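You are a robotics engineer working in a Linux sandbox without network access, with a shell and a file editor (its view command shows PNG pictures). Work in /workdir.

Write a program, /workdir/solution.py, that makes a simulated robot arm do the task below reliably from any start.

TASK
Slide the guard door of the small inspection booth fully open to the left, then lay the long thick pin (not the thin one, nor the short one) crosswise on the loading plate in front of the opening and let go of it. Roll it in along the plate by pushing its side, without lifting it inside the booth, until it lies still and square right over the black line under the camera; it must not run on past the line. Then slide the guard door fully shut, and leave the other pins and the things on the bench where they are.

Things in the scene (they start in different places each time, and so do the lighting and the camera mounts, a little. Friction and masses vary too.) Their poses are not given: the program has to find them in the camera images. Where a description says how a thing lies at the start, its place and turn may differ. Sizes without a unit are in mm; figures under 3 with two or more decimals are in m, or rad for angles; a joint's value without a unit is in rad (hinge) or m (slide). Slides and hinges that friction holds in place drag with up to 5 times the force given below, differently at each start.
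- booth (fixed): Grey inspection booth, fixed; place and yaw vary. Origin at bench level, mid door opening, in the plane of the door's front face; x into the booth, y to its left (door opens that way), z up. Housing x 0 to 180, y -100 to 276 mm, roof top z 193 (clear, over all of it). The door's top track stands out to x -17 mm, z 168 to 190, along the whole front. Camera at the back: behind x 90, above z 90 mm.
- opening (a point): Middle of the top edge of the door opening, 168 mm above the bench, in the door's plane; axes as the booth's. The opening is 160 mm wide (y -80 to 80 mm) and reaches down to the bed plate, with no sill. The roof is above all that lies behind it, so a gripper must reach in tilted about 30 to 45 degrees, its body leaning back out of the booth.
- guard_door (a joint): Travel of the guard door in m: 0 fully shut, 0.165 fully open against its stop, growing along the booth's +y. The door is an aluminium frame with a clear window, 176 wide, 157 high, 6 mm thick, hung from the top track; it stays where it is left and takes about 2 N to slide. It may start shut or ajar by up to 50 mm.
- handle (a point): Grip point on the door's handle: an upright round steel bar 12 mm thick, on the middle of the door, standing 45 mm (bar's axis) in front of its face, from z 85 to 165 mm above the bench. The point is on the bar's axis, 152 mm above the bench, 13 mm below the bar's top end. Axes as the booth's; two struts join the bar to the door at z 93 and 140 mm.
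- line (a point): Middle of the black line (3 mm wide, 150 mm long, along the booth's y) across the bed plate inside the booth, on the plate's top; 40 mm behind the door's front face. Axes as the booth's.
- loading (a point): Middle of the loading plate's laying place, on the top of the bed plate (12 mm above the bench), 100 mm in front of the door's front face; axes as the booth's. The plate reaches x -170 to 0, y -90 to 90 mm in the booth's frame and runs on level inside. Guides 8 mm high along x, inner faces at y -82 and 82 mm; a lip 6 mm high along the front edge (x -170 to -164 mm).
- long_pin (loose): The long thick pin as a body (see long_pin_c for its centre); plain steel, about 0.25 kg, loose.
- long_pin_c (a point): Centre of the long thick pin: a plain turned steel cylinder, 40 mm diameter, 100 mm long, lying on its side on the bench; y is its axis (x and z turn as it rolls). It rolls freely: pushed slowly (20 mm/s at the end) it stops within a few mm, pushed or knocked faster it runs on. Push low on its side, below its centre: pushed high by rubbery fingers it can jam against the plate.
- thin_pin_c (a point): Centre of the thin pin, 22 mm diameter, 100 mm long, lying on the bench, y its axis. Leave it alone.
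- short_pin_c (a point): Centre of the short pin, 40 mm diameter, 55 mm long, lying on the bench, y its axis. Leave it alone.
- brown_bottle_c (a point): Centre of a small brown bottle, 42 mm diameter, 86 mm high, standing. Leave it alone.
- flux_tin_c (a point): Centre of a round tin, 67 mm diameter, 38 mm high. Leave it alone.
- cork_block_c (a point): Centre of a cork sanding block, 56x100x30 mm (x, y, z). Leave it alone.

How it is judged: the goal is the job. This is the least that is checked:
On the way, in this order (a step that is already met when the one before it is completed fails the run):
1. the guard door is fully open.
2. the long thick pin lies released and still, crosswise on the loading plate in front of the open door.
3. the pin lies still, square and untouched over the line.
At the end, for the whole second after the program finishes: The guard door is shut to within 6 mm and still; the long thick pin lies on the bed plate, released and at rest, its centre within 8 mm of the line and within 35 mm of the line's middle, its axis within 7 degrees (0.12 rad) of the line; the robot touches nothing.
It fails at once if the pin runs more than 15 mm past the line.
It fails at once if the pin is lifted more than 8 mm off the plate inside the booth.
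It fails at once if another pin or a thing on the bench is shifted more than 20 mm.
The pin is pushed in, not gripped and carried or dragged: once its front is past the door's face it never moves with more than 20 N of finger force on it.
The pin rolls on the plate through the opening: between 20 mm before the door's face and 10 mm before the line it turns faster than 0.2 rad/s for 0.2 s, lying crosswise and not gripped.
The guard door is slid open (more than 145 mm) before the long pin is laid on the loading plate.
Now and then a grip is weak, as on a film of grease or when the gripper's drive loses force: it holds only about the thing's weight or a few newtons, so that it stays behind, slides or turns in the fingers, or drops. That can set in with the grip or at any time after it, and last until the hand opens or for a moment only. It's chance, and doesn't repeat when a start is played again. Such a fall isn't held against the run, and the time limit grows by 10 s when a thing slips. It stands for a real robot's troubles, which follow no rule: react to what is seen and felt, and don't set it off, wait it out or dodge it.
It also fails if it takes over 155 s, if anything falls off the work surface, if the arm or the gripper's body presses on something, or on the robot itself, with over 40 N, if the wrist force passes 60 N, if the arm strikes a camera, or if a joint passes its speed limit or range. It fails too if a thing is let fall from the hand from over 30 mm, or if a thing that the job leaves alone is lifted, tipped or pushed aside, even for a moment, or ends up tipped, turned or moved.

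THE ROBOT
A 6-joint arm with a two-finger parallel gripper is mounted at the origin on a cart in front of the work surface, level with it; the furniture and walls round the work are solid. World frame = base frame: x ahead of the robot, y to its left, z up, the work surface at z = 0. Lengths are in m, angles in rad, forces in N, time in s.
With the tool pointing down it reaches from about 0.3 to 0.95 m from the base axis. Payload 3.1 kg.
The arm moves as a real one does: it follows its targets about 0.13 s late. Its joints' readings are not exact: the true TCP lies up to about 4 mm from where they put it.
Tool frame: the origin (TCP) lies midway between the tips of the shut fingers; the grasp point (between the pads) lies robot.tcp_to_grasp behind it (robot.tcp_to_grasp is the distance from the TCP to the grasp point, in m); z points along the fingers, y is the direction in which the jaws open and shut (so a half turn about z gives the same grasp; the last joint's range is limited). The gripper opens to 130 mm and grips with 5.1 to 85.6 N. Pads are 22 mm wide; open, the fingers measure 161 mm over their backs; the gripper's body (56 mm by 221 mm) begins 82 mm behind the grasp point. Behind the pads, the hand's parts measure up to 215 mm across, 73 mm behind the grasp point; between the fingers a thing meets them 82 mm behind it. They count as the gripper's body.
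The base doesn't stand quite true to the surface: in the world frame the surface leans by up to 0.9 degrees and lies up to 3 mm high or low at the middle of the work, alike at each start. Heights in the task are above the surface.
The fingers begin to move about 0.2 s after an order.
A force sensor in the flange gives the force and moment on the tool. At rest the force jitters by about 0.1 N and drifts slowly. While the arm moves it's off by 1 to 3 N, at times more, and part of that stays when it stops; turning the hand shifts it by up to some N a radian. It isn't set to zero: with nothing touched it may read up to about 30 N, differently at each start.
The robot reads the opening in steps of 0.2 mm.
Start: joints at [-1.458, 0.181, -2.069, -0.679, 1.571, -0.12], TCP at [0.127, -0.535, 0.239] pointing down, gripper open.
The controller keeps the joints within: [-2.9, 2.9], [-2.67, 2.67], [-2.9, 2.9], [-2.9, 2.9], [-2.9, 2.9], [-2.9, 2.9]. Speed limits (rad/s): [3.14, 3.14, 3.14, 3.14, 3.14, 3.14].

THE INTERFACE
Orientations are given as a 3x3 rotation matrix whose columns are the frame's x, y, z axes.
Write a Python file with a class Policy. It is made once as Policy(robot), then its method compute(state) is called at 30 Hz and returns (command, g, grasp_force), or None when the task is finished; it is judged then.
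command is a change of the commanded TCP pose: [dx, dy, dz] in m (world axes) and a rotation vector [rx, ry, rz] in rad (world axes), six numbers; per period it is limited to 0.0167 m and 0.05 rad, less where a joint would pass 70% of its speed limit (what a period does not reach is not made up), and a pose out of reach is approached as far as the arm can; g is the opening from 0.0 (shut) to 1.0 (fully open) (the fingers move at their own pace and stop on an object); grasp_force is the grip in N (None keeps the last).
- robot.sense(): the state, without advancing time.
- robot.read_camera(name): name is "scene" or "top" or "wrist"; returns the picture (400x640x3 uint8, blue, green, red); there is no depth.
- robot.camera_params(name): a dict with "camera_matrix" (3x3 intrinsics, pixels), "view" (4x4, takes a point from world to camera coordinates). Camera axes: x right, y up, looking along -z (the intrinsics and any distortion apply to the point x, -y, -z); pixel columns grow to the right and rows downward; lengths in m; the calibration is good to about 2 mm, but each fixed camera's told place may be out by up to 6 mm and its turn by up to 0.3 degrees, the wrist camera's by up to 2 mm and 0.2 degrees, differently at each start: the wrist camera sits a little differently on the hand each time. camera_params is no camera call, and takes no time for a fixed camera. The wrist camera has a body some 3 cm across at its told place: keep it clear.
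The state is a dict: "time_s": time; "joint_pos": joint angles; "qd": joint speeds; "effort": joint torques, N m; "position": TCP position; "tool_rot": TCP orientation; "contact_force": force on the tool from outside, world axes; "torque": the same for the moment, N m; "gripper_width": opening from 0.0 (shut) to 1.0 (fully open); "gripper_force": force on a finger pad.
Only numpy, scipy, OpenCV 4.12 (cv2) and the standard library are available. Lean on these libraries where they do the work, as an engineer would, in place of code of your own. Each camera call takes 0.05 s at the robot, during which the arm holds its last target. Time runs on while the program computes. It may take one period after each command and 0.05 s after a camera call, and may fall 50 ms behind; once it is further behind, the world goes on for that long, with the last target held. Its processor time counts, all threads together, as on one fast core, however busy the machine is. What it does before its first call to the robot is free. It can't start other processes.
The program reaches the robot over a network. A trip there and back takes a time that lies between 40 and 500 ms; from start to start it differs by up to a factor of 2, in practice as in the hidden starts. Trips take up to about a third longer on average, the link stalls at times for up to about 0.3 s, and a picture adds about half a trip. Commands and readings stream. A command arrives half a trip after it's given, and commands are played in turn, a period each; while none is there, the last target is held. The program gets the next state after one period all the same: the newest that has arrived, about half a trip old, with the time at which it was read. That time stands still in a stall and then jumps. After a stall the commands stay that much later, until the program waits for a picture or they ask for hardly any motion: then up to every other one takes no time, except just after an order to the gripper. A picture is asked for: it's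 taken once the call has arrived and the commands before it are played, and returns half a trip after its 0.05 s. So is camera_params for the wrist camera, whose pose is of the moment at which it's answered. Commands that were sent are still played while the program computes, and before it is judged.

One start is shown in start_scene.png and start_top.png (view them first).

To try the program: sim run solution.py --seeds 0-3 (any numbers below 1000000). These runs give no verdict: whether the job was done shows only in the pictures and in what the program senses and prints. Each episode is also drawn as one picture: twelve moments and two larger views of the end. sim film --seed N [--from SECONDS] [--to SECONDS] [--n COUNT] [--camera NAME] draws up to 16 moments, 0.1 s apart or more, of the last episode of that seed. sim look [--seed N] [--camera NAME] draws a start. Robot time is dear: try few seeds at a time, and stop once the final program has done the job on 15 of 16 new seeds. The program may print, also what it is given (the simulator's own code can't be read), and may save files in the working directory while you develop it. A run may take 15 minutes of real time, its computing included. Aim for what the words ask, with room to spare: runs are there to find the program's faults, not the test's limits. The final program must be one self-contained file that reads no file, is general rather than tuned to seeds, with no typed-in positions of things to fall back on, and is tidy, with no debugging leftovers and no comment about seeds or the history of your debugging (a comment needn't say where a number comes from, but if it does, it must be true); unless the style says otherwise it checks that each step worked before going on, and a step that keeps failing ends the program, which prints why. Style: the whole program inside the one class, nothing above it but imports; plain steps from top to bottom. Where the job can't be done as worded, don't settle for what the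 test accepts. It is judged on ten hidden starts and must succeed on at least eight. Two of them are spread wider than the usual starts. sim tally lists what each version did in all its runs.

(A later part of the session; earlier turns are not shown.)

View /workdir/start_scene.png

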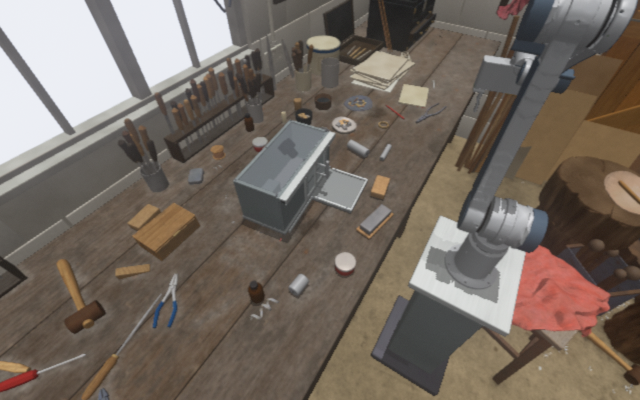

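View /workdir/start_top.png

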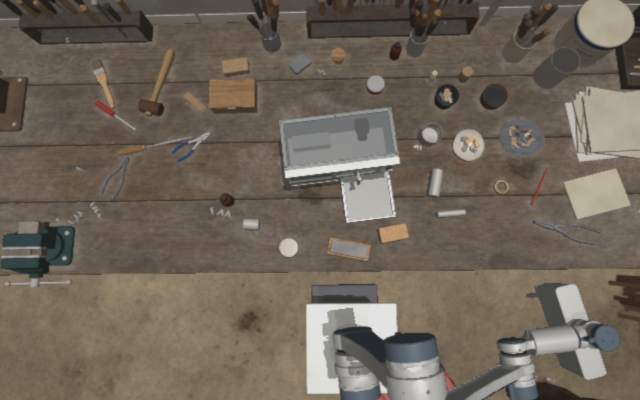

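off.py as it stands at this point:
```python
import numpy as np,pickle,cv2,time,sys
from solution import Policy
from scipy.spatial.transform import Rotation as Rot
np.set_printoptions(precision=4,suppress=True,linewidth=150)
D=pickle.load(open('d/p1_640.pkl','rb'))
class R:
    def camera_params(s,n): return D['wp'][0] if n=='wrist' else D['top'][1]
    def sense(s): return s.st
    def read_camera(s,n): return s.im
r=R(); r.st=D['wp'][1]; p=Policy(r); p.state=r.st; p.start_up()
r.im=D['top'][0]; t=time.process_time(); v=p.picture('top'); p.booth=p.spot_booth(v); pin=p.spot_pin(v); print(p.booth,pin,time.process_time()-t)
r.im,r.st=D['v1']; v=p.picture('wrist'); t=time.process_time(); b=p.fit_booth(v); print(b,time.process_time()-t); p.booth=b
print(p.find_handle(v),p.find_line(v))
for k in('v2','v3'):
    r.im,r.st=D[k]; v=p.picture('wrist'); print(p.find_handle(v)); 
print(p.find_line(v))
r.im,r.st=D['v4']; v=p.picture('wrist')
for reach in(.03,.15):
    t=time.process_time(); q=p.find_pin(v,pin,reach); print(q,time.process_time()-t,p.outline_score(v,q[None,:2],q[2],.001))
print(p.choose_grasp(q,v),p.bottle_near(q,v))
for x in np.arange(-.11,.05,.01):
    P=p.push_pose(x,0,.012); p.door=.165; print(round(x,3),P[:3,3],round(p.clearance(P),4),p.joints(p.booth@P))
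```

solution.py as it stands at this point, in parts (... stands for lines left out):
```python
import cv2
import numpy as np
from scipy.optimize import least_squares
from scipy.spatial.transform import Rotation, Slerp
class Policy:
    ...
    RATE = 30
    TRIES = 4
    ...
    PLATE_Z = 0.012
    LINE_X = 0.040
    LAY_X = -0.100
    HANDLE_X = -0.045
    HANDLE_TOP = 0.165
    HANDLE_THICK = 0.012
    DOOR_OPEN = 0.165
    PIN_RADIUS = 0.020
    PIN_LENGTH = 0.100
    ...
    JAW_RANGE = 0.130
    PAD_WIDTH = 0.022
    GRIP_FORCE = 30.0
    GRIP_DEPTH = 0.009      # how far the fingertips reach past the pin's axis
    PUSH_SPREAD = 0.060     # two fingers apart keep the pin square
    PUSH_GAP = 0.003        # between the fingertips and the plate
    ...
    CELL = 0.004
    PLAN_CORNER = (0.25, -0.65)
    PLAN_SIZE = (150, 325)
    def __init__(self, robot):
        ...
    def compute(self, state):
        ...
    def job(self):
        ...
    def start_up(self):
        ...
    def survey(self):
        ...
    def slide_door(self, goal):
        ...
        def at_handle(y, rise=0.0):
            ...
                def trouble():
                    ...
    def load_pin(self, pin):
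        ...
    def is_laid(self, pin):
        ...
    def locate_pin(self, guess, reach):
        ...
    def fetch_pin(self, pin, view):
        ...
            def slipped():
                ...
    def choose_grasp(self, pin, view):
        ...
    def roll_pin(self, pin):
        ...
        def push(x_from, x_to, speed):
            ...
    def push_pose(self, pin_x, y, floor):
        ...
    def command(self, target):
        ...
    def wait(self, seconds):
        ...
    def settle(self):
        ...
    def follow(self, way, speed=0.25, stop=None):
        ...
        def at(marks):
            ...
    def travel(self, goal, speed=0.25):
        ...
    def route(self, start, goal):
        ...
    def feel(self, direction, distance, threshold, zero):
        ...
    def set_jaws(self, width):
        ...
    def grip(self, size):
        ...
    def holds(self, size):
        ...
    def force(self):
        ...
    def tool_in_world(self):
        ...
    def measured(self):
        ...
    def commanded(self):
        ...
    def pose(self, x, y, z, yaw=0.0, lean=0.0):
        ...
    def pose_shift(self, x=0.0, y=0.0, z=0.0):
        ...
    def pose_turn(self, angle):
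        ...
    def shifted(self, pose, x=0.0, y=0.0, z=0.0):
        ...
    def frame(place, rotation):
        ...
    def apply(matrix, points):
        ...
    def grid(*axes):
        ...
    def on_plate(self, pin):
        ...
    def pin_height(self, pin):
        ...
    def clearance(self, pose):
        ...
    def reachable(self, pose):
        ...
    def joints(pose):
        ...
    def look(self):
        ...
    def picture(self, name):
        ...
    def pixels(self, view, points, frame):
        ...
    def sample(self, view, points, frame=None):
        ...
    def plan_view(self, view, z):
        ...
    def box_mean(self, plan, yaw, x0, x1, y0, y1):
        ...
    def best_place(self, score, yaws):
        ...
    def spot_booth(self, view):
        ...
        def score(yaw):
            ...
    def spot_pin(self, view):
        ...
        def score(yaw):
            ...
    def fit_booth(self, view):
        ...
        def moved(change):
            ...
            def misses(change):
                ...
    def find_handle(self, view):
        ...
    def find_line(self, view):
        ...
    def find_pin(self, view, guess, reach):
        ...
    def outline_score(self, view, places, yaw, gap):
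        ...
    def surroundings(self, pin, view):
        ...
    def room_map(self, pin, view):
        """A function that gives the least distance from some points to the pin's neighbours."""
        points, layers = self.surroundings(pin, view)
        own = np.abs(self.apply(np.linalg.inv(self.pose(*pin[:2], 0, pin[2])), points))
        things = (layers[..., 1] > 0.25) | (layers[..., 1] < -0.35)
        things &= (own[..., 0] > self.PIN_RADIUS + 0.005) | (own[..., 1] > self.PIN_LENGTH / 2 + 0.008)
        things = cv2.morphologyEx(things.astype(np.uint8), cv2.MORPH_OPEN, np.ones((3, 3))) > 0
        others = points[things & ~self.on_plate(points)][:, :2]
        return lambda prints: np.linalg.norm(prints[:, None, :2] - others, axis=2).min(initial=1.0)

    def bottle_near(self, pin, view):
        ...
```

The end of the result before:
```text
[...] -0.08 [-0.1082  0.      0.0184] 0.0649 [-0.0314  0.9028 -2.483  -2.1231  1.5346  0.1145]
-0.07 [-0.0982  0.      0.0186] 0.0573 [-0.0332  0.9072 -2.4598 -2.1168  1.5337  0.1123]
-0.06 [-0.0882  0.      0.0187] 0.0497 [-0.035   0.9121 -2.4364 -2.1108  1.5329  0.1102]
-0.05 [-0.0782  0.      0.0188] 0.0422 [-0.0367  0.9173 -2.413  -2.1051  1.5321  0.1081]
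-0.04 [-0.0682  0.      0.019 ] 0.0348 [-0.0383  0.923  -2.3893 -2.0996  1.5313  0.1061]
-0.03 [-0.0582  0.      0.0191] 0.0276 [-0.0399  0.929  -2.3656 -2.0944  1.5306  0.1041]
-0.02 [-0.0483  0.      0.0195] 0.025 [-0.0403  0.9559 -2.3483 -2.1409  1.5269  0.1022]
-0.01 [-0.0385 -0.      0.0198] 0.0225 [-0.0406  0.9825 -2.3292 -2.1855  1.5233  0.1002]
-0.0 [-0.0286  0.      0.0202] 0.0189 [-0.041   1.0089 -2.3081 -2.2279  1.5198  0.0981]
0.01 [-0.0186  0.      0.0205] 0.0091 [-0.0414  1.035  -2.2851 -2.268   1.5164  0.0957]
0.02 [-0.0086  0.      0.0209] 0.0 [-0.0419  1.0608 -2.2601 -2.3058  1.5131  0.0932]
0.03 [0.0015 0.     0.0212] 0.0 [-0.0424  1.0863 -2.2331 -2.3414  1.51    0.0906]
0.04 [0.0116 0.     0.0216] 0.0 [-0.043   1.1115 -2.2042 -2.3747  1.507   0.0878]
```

```bash
cd /workdir; cat >> off.py <<'E'
print(p.wrist_mount)
pts,l=p.surroundings(q,v)
cv2.imwrite('m.png',cv2.resize(np.hstack([l[...,0]*100+128,l[...,1]*200+128,255.*((l[...,1]>.25)|(l[...,1]<-.35))]).clip(0,255).astype(np.uint8)[::-1,::-1],None,fx=4,fy=4))
E
python3 off.py | tail -4
```

View /workdir/m.png

```text
[[-0.0007  0.9745  0.2246  0.0654]
 [ 1.      0.0006  0.0005 -0.0065]
 [ 0.0003  0.2246 -0.9745 -0.1781]
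 [ 0.      0.      0.      1.    ]]
```

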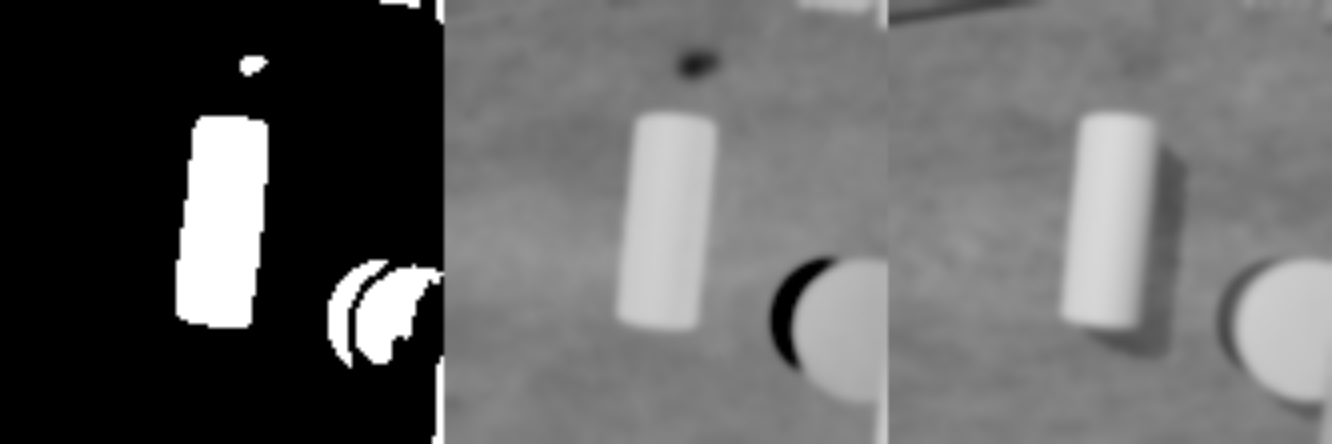

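```bash
cd /workdir; python3 - <<'E'
s=open('solution.py').read()
s=s.replace("things = (layers[..., 1] > 0.25) | (layers[..., 1] < -0.35)","things = (layers.sum(axis=2) > 0.6) | (layers[..., 1] > 0.25) | (layers[..., 1] < -0.35)")
s=s.replace("cv2.MORPH_OPEN, np.ones((3, 3)))","cv2.MORPH_OPEN, np.ones((6, 6)))")
open('solution.py','w').write(s)
E
cat > wrap.txt <<'E'


import pickle
Base = Policy
class Spy:
    def __init__(s, r, o): s.r=r; s.o=o
    def __getattr__(s, n): return getattr(s.r, n)
    def read_camera(s, n):
        im=s.r.read_camera(n); s.o.pics.append((n,im,s.r.sense(),s.o.booth.copy())); return im
class Policy(Base):
    def __init__(s, robot):
        np.set_printoptions(precision=1,suppress=True,linewidth=150)
        s.pics=[]; s.log=[]; s.ev=[]
        super().__init__(Spy(robot,s))
    def say(s,*a):
        s.ev.append((len(s.log),a)); print('%.1f'%s.state['time_s'],*a)
    def compute(s, st):
        c=super().compute(st)
        s.log.append((st,s.target.copy(),s.booth.copy()))
        if c is None:
            name='d/r_%d.pkl'%(int(abs(s.log[0][0]['contact_force']).sum()*1000)); s.say(name,'lag %.2f'%s.lag)
            pickle.dump(dict(pics=s.pics,log=s.log,ev=s.ev,mount=s.wrist_mount,lens=s.wrist_lens,top=s.robot.camera_params('top')),open(name,'wb'))
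        return c
    def fit_booth(s,v):
        b=super().fit_booth(v); s.say('booth',None if b is None else (b[:3,3]*1e3,np.degrees(Rotation.from_matrix(b[:3,:3]).as_rotvec())*10)); return b
    def find_handle(s,v):
        d=super().find_handle(v); s.say('door %.1f'%(d*1e3)); return d
    def find_line(s,v):
        d=super().find_line(v); s.say('line %.1f'%(d*1e3)); return d
    def find_pin(s,v,g,r):
        p=super().find_pin(v,g,r); s.say('pin',None if p is None else (p*[1e3,1e3,57.3],'%.2f'%s.outline_score(v,p[None,:2],p[2],.001)[0])); return p
    def choose_grasp(s,p,v):
        g=super().choose_grasp(p,v); s.say('grasp',g[1],'clear %.3f'%s.clearance(g[0]),'lean',round(float(np.degrees(np.arccos(min(1,-g[0][2,2]))))),'bottle',s.bottle_near(p,v)); return g
    def grip(s,size):
        ok=yield from super().grip(size); s.say('grip',ok,'%.1f mm %.1f N'%(s.state['gripper_width']*130,s.state['gripper_force'])); return ok
    def feel(s,d,dist,th,zero):
        n=len(s.log); ok=yield from super().feel(d,dist,th,zero)
        pk=max([(zero-l[0]['contact_force']@s.booth[:3,:3])@d for l in s.log[n:]]+[0])
        s.say('feel',ok,s.touched[:3,3]*1e3 if ok else s.measured()[:3,3]*1e3,'peak %.1f'%pk); return ok
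E
cat > go.sh <<'E'
cat solution.py wrap.txt > dev.py; sim run dev.py --seeds $1
E
sh go.sh 11
```

```text
seed 11: ran (78.53 s, 1.88 s of it while the program computed)
  peaks (forces smoothed over 0.04 s; joint_speed as a share of its limit): {'wrist_N': 18.17, 'joint_speed': 0.34}
  printed:
    6.9 booth (array([648. ,  24. ,  -1.8]), array([  3.4,   5.2, -85.9]))
    6.9 door 7.6
    10.2 grip True 11.2 mm 30.0 N
    21.0 feel False [-45.1 160.3 144.3] peak 5.5
    26.0 booth (array([648. ,  24. ,  -1.8]), array([  3.4,   5.2, -85.9]))
    26.0 door 158.8
    The door stands at 159 mm: sliding it again.
    29.6 grip True 11.2 mm 30.0 N
    38.1 feel False [-45.  159.4 144. ] peak 4.9
    42.9 booth (array([648. ,  24. ,  -1.8]), array([  3.4,   5.2, -85.9]))
    42.9 door 157.6
    The door stands at 158 mm: sliding it again.
    46.5 grip True 11.2 mm 30.0 N
    55.1 feel False [-45.  158.2 143.9] peak 4.1
    59.9 booth (array([648. ,  24. ,  -1.8]), array([  3.4,   5.2, -85.9]))
    59.9 door 156.4
    The door stands at 156 mm: sliding it again.
    63.5 grip True 11.2 mm 30.0 N
    72.1 feel False [-45.1 157.  143.9] peak 5.0
    76.9 booth (array([648. ,  24. ,  -1.8]), array([  3.4,   5.2, -85.9]))
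    76.9 door 155.2
    The door stands at 155 mm: sliding it again.
    Stopped: the door does not reach its stop
    76.9 d/r_27173.pkl lag 0.42
seed 11 drawn, picture: /workdir/pics/film_3_11.png
1 run
```

```bash
cd /workdir; cat > lg.py <<'E'
import pickle,sys,numpy as np
np.set_printoptions(precision=1,suppress=True,linewidth=170)
D=pickle.load(open(sys.argv[1],'rb'));a,b,k=float(sys.argv[2]),float(sys.argv[3]),int(sys.argv[4])
L=[l for l in D['log'] if a<=l[0]['time_s']<=b];f0=L[0][0]['contact_force']
for st,T,B in L[::k]:
    Bi=np.linalg.inv(B);print('%.2f'%st['time_s'],(Bi@T)[:3,3]*1e3,(Bi@np.r_[st['position'],1])[:3]*1e3,(st['contact_force']-f0)@B[:3,:3],'%.1f %.1f'%(st['gripper_width']*130,st['gripper_force']),'qd %.3f'%np.abs(st['qd']).max())
E
python3 lg.py d/r_27173.pkl 6 33 6
```

```text
6.01 [-150.   20.  210.] [-153.    14.7  214. ] [0. 0. 0.] 130.1 0.0 qd 0.129
6.17 [-159.7   19.4  214.7] [-161.    19.7  214.4] [-1.  -1.2  0.6] 130.1 0.0 qd 0.018
7.19 [-154.2   18.8  213.5] [-159.7   19.4  214.7] [-1.3 -0.7  0.5] 130.1 0.0 qd 0.001
7.38 [-121.7   15.5  206.2] [-159.7   19.4  214.7] [-1.2 -1.   0.5] 130.1 0.0 qd 0.000
7.58 [-76.4  10.8 196. ] [-159.3   19.3  214.9] [-1.7 -0.9  0. ] 130.1 0.0 qd 0.025
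7.79 [-48.2   7.9 189.7] [-149.1   18.2  212.8] [-0.7 -1.2  0.4] 83.0 0.0 qd 0.553
7.98 [-45.    7.6 189. ] [-115.2   14.9  205.2] [-0.7 -0.3  1.4] 51.0 0.0 qd 1.028
8.18 [-45.    7.6 187. ] [-72.1   9.8 195.7] [ 1.5 -0.9 -0.1] 50.1 0.0 qd 0.859
8.38 [-45.    7.6 175.7] [-47.5   4.5 190. ] [ 0.8 -1.9  0.6] 50.1 0.0 qd 0.268
8.58 [-45.    7.6 159.9] [-44.7   5.8 189. ] [ 0.3 -1.  -0.3] 50.1 0.0 qd 0.016
8.79 [-45.    7.6 147.1] [-44.1   8.2 186.8] [ 0.7 -1.6  1.1] 50.1 0.0 qd 0.134
8.99 [-45.    7.6 144. ] [-44.3   7.9 174.2] [ 0.8 -2.1  0.6] 50.1 0.0 qd 0.224
9.15 [-45.    7.6 144. ] [-44.8   7.7 161.3] [ 1.3 -1.8  0.7] 50.1 0.0 qd 0.229
9.38 [-45.    7.6 144. ] [-45.    7.5 147.8] [ 0.4 -0.7  0.2] 50.1 0.0 qd 0.112
9.59 [-45.    7.6 144. ] [-44.9   7.5 144.3] [ 0.3 -1.2  0.1] 50.1 0.0 qd 0.013
9.78 [-45.    7.6 144. ] [-44.8   7.5 144.2] [ 0.4 -0.7  0.4] 50.1 0.0 qd 0.001
9.97 [-45.    7.6 144. ] [-44.9   7.5 144.1] [ 0.1 -1.1  0.5] 33.7 0.0 qd 0.003
10.17 [-45.    7.6 144. ] [-44.9   8.1 144.1] [ 0.3 -1.3  1.4] 11.2 30.0 qd 0.004
10.38 [-45.    7.8 144. ] [-44.9   8.1 144.1] [ 0.5 -1.4  1.6] 11.2 30.0 qd 0.001
10.58 [-45.   13.2 144. ] [-45.    8.1 144.1] [ 0.5 -1.1  1.6] 11.2 30.0 qd 0.001
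10.78 [-45.   26.1 144. ] [-44.9   8.1 144.1] [ 0.5 -1.3  1.2] 11.2 30.0 qd 0.000
10.99 [-45.   39.9 144. ] [-44.9   8.1 144.1] [-0.5 -1.3  3.4] 11.2 30.0 qd 0.010
11.18 [-45.   53.8 144. ] [-44.9   8.6 144. ] [-4.3 -7.9  9.1] 11.2 30.0 qd 0.076
11.39 [-45.   67.6 144. ] [-44.9  21.4 144. ] [-5.6 -6.4  8.9] 11.2 30.0 qd 0.111
11.55 [-45.   81.5 144. ] [-44.9  32.4 144.1] [-6.6 -6.   9.3] 11.2 30.0 qd 0.113
11.79 [-45.   95.3 144. ] [-44.9  49.2 144.1] [-6.5 -6.  11.7] 11.2 30.1 qd 0.111
11.97 [-45.  109.2 144. ] [-44.9  62.1 144.1] [-8.1 -5.5 12.1] 11.2 30.1 qd 0.110
12.18 [-45.  123.1 144. ] [-44.9  76.1 144.1] [-9.6 -5.9 12.2] 11.2 30.0 qd 0.108
12.38 [-45.  136.9 144. ] [-45.   90.1 144.1] [-9.8 -6.3 13.1] 11.2 30.0 qd 0.108
12.58 [-45.  150.6 144. ] [-45.  104.2 144.2] [-9.3 -6.3 12.9] 11.2 30.0 qd 0.107
12.79 [-45. 159. 144.] [-45.  119.1 144.2] [-9.  -5.9 12.8] 11.2 30.0 qd 0.109
12.99 [-45. 160. 144.] [-45.1 133.5 144.2] [-8.9 -6.4 12.3] 11.2 30.0 qd 0.106
13.19 [-45. 160. 144.] [-45.1 147.5 144.2] [-7.  -6.5 11.7] 11.2 30.0 qd 0.097
13.38 [-45. 160. 144.] [-45.1 156.1 144.3] [-7.  -5.9 10.8] 11.2 30.0 qd 0.031
13.58 [-45.  160.2 144. ] [-45.1 157.6 144.3] [-7.4 -5.5 11.1] 11.2 30.0 qd 0.003
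13.78 [-45.  160.2 144. ] [-45.2 157.7 144.3] [-7.5 -5.3 11.1] 11.2 30.0 qd 0.000
13.98 [-45.  160.2 144. ] [-45.1 157.7 144.3] [-7.3 -5.7 11. ] 11.2 30.0 qd 0.001
14.19 [-45.  160.4 144. ] [-45.2 157.8 144.2] [-7.4 -5.5 11.4] 11.2 30.0 qd 0.002
14.39 [-45.  160.4 144. ] [-45.1 157.9 144.3] [-7.6 -5.3 11.5] 11.2 30.0 qd 0.001
14.57 [-45.  160.4 144. ] [-45.1 157.9 144.3] [-7.7 -5.6 11.6] 11.2 30.0 qd 0.001
14.78 [-45.  160.6 144. ] [-45.2 158.  144.3] [-7.3 -5.3 11.8] 11.2 30.0 qd 0.001
14.98 [-45.  160.6 144. ] [-45.2 158.  144.3] [-7.5 -5.1 12.1] 11.2 30.0 qd 0.001
15.18 [-45.  160.8 144. ] [-45.1 158.1 144.3] [-7.2 -5.2 11.6] 11.2 30.0 qd 0.001
15.39 [-45.  160.8 144. ] [-45.1 158.3 144.3] [-7.7 -5.1 12. ] 11.2 30.0 qd 0.000
15.59 [-45.  160.8 144. ] [-45.1 158.3 144.3] [-7.4 -5.5 12.2] 11.2 30.0 qd 0.000
15.78 [-45. 161. 144.] [-45.2 158.4 144.3] [-7.2 -5.7 12.1] 11.2 30.0 qd 0.002
15.96 [-45. 161. 144.] [-45.1 158.4 144.3] [-7.3 -5.6 12.6] 11.2 30.0 qd 0.000
16.16 [-45. 161. 144.] [-45.1 158.4 144.3] [-7.3 -5.4 12.4] 11.2 30.0 qd 0.000
16.39 [-45.  161.2 144. ] [-45.1 158.6 144.3] [-7.  -5.3 12.2] 11.2 30.0 qd 0.001
16.57 [-45.  161.2 144. ] [-45.1 158.7 144.3] [-7.1 -5.6 12.2] 11.2 30.0 qd 0.001
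16.79 [-45.  161.2 144. ] [-45.1 158.7 144.3] [-7.3 -5.6 12.1] 11.2 30.0 qd 0.001
16.98 [-45.  161.4 144. ] [-45.2 158.8 144.3] [-7.4 -5.4 12. ] 11.2 30.0 qd 0.001
17.18 [-45.  161.4 144. ] [-45.1 158.9 144.3] [-7.4 -5.4 12. ] 11.2 30.0 qd 0.001
17.39 [-45.  161.4 144. ] [-45.1 158.9 144.3] [-6.8 -5.6 11.7] 11.2 30.0 qd 0.003
17.59 [-45.  161.6 144. ] [-45.1 159.1 144.3] [-7.  -5.4 11.6] 11.2 30.0 qd 0.001
17.78 [-45.  161.6 144. ] [-45.1 159.1 144.3] [-6.9 -5.4 11.7] 11.2 30.0 qd 0.000
17.98 [-45.  161.8 144. ] [-45.1 159.1 144.3] [-6.2 -5.5 10.9] 11.2 30.0 qd 0.007
18.18 [-45.  161.8 144. ] [-45.1 159.2 144.3] [-6.4 -5.8 11.4] 11.2 30.0 qd 0.001
18.38 [-45.  161.8 144. ] [-45.1 159.3 144.3] [-6.6 -5.5 11.2] 11.2 30.0 qd 0.001
18.57 [-45. 162. 144.] [-45.1 159.4 144.3] [-6.6 -5.6 11.1] 11.2 30.0 qd 0.002
18.79 [-45. 162. 144.] [-45.1 159.5 144.3] [-6.4 -5.2 11.2] 11.2 30.0 qd 0.001
18.99 [-45. 162. 144.] [-45.1 159.5 144.3] [-6.6 -5.3 11.3] 11.2 30.0 qd 0.001
19.19 [-45.  162.2 144. ] [-45.1 159.6 144.3] [-6.5 -5.3 11.3] 11.2 30.0 qd 0.001
19.39 [-45.  162.2 144. ] [-45.1 159.7 144.3] [-6.3 -5.3 11.2] 11.2 30.0 qd 0.000
19.59 [-45.  162.2 144. ] [-45.1 159.6 144.3] [-6.1 -5.5 11.1] 11.2 30.0 qd 0.001
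19.79 [-45.  162.4 144. ] [-45.1 159.9 144.3] [-6.5 -5.7 11.1] 11.2 30.0 qd 0.001
19.98 [-45.  162.4 144. ] [-45.1 159.9 144.3] [-6.4 -5.8 10.9] 11.2 30.0 qd 0.000
20.15 [-45.  162.4 144. ] [-45.1 159.9 144.3] [-6.4 -5.9 11. ] 11.2 30.0 qd 0.001
20.39 [-45.  162.6 144. ] [-45.2 160.1 144.3] [-6.5 -5.5 10.6] 11.2 30.0 qd 0.001
20.59 [-45.  162.6 144. ] [-45.2 160.1 144.3] [-6.4 -5.6 10.9] 11.2 30.0 qd 0.001
20.77 [-45.  162.8 144. ] [-45.2 160.1 144.3] [-5.9 -5.5 10.6] 11.2 30.0 qd 0.003
20.98 [-45.  162.8 144. ] [-45.1 160.3 144.3] [-7.2 -5.6 10.9] 11.2 30.0 qd 0.001
21.18 [-45.  162.8 144. ] [-45.2 160.3 144.3] [-7.  -5.6 11.1] 11.2 30.0 qd 0.000
21.39 [-45.  162.8 144. ] [-45.2 160.4 144.3] [-6.9 -5.5 11.1] 11.2 30.0 qd 0.003
21.58 [-45.  162.8 144. ] [-45.2 160.5 144.3] [-7.1 -5.6 11. ] 11.2 30.0 qd 0.001
21.79 [-45.  162.8 144. ] [-45.2 160.5 144.3] [-7.1 -5.6 11.2] 11.2 30.0 qd 0.001
21.98 [-45.  162.8 144. ] [-45.2 160.5 144.3] [-7.  -5.5 10.9] 11.2 30.0 qd 0.001
22.19 [-45.  162.8 144. ] [-45.6 161.  143.1] [ 0.7 -1.5 -1. ] 21.3 0.0 qd 0.039
22.36 [-45.  162.8 144. ] [-45.5 162.1 143. ] [ 1.  -1.2 -0. ] 48.6 0.0 qd 0.012
22.57 [-45.  162.8 144. ] [-45.2 162.5 143.4] [ 1.5 -1.2  0.1] 49.9 0.0 qd 0.004
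22.77 [-45.  162.8 144.6] [-45.1 162.6 143.5] [ 1.4 -1.   0. ] 50.1 0.0 qd 0.001
22.98 [-45.  162.8 161.1] [-45.  162.7 143.6] [ 1.5 -0.9  0.3] 50.1 0.0 qd 0.001
23.19 [-45.  162.8 188.7] [-45.  162.7 143.6] [ 1.6 -1.2  0.1] 50.1 0.0 qd 0.001
23.39 [-45.  162.8 194. ] [-45.3 162.5 143.5] [ 1.5 -0.5 -1.2] 50.1 0.0 qd 0.095
23.59 [-47.  160.  194.3] [-45.3 162.7 161.2] [ 1.7 -0.5 -1.5] 50.1 0.0 qd 0.364
23.79 [-64.5 136.3 197. ] [-44.5 163.2 187.7] [ 0.8 -1.4  0.9] 50.1 0.0 qd 0.200
23.98 [-92.7  97.9 201.3] [-45.2 163.  193.1] [ 1.  -0.9 -0.6] 50.1 0.0 qd 0.017
24.19 [-121.3   59.   205.6] [-49.5 157.4 195.2] [ 1.8  0.9 -0.3] 84.7 0.0 qd 0.387
24.38 [-144.4   27.7  209.1] [-66.6 133.7 197.9] [ 1.6  0.8 -1.1] 127.2 0.0 qd 0.756
24.57 [-150.   20.  210.] [-92.9  97.5 202.2] [ 0.8 -0.9  0.9] 129.9 0.0 qd 0.810
24.77 [-150.   20.  210.] [-121.1   58.7  206.5] [-0.7 -1.9  1.6] 130.1 0.0 qd 0.784
24.96 [-150.   20.  210.] [-142.4   29.2  209.7] [-2.  -2.4  0.4] 130.1 0.0 qd 0.415
25.18 [-150.   20.  210.] [-148.9   20.1  210.5] [ 0.4 -2.7 -0.2] 130.1 0.0 qd 0.042
26.18 [-148.9   21.2  209.8] [-149.9   19.8  210.1] [-0.2 -1.8  1.4] 130.1 0.0 qd 0.001
26.40 [-134.6   40.1  207. ] [-149.9   19.8  210.1] [-0.2 -1.9  1.4] 130.1 0.0 qd 0.001
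26.60 [-107.    76.7  201.4] [-149.9   19.8  210.1] [-0.4 -1.9  1.2] 130.1 0.0 qd 0.000
26.80 [-78.4 114.6 195.7] [-148.9   21.   209.8] [-1.1 -2.4  1.7] 107.0 0.0 qd 0.195
27.00 [-53.3 147.8 190.7] [-132.7   38.3  206.9] [-0.8 -1.2  0.9] 54.7 0.0 qd 0.656
27.19 [-45.1 158.6 189. ] [-107.    74.1  201.8] [ 0.5 -1.8  0. ] 50.1 0.0 qd 0.778
27.39 [-45.  158.8 188.8] [-78.7 112.7 195.9] [-0.5 -1.1 -1.4] 50.1 0.0 qd 0.814
27.58 [-45.  158.8 182.6] [-55.  144.  191.1] [ 1.7 -1.7 -1.1] 50.1 0.0 qd 0.549
27.76 [-45.  158.8 167.8] [-46.3 156.1 189.1] [ 0.2 -0.5  0.2] 50.1 0.0 qd 0.122
27.98 [-45.  158.8 152.5] [-45.2 158.2 188.4] [-0.1 -1.   0.6] 50.1 0.0 qd 0.020
28.17 [-45.  158.8 144.6] [-43.6 159.  183.8] [ 0.7 -1.4  1. ] 50.1 0.0 qd 0.157
28.40 [-45.  158.8 144. ] [-44.7 158.8 165.4] [-0.2 -1.5  0.1] 50.1 0.0 qd 0.188
28.56 [-45.  158.8 144. ] [-44.9 158.8 154.3] [ 0.  -0.4 -0.4] 50.1 0.0 qd 0.172
28.80 [-45.  158.8 144. ] [-45.  158.7 144.8] [ 0.7 -1.5  0.6] 50.1 0.0 qd 0.042
29.00 [-45.  158.8 144. ] [-44.9 158.8 144.2] [ 0.6 -1.9  1.1] 50.1 0.0 qd 0.002
29.20 [-45.  158.8 144. ] [-44.9 158.8 144.1] [ 0.4 -1.8  0.8] 48.9 0.0 qd 0.002
29.39 [-45.  158.8 144. ] [-45.1 159.4 144.1] [-0.6 -0.6  2.3] 11.2 30.0 qd 0.031
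29.59 [-45.  158.8 144. ] [-45.1 159.4 144.1] [ 0.5 -0.4  1. ] 11.2 30.0 qd 0.002
29.80 [-45.  159.2 144. ] [-45.1 159.4 144.1] [0.7 0.3 0.5] 11.2 30.0 qd 0.002
29.96 [-45.  159.9 144. ] [-45.1 159.4 144.1] [0.8 0.4 0.7] 11.2 30.0 qd 0.002
30.20 [-45.  160.6 144. ] [-45.1 159.4 144.1] [0.7 0.3 0.7] 11.2 30.0 qd 0.002
30.39 [-45.  161.8 144. ] [-45.1 159.4 144.1] [ 0.5 -0.5  2.3] 11.2 30.0 qd 0.004
30.60 [-45. 162. 144.] [-45.1 159.4 144.1] [-0.1 -2.   5. ] 11.2 30.0 qd 0.006
30.79 [-45. 162. 144.] [-45.1 159.4 144. ] [-2.3 -3.   7.5] 11.2 30.0 qd 0.018
31.00 [-45. 162. 144.] [-45.  159.4 144. ] [-4.8 -4.8 10. ] 11.2 30.1 qd 0.006
31.18 [-45. 162. 144.] [-45.  159.4 144. ] [-5.1 -4.9 10.2] 11.2 30.1 qd 0.001
31.39 [-45. 162. 144.] [-45.  159.4 144. ] [-5.1 -5.2 10. ] 11.2 30.1 qd 0.001
31.59 [-45. 162. 144.] [-45.  159.4 144. ] [-5.1 -4.8 10.2] 11.2 30.1 qd 0.001
31.77 [-45. 162. 144.] [-45.  159.4 144. ] [-5.  -5.   9.9] 11.2 30.1 qd 0.001
31.99 [-45. 162. 144.] [-45.  159.4 144. ] [-5.  -4.9  9.8] 11.2 30.1 qd 0.000
32.18 [-45. 162. 144.] [-45.  159.4 144. ] [-5.  -5.2 10.1] 11.2 30.1 qd 0.001
32.39 [-45. 162. 144.] [-45.  159.4 144. ] [-4.9 -5.2 10.3] 11.2 30.1 qd 0.001
32.58 [-45. 162. 144.] [-45.  159.4 144. ] [-5.  -5.2 10.1] 11.2 30.1 qd 0.000
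32.79 [-45. 162. 144.] [-45.  159.4 144. ] [-4.9 -5.2 10.1] 11.2 30.1 qd 0.001
33.00 [-45. 162. 144.] [-45.  159.4 144. ] [-4.9 -5.  10. ] 11.2 30.1 qd 0.001
```

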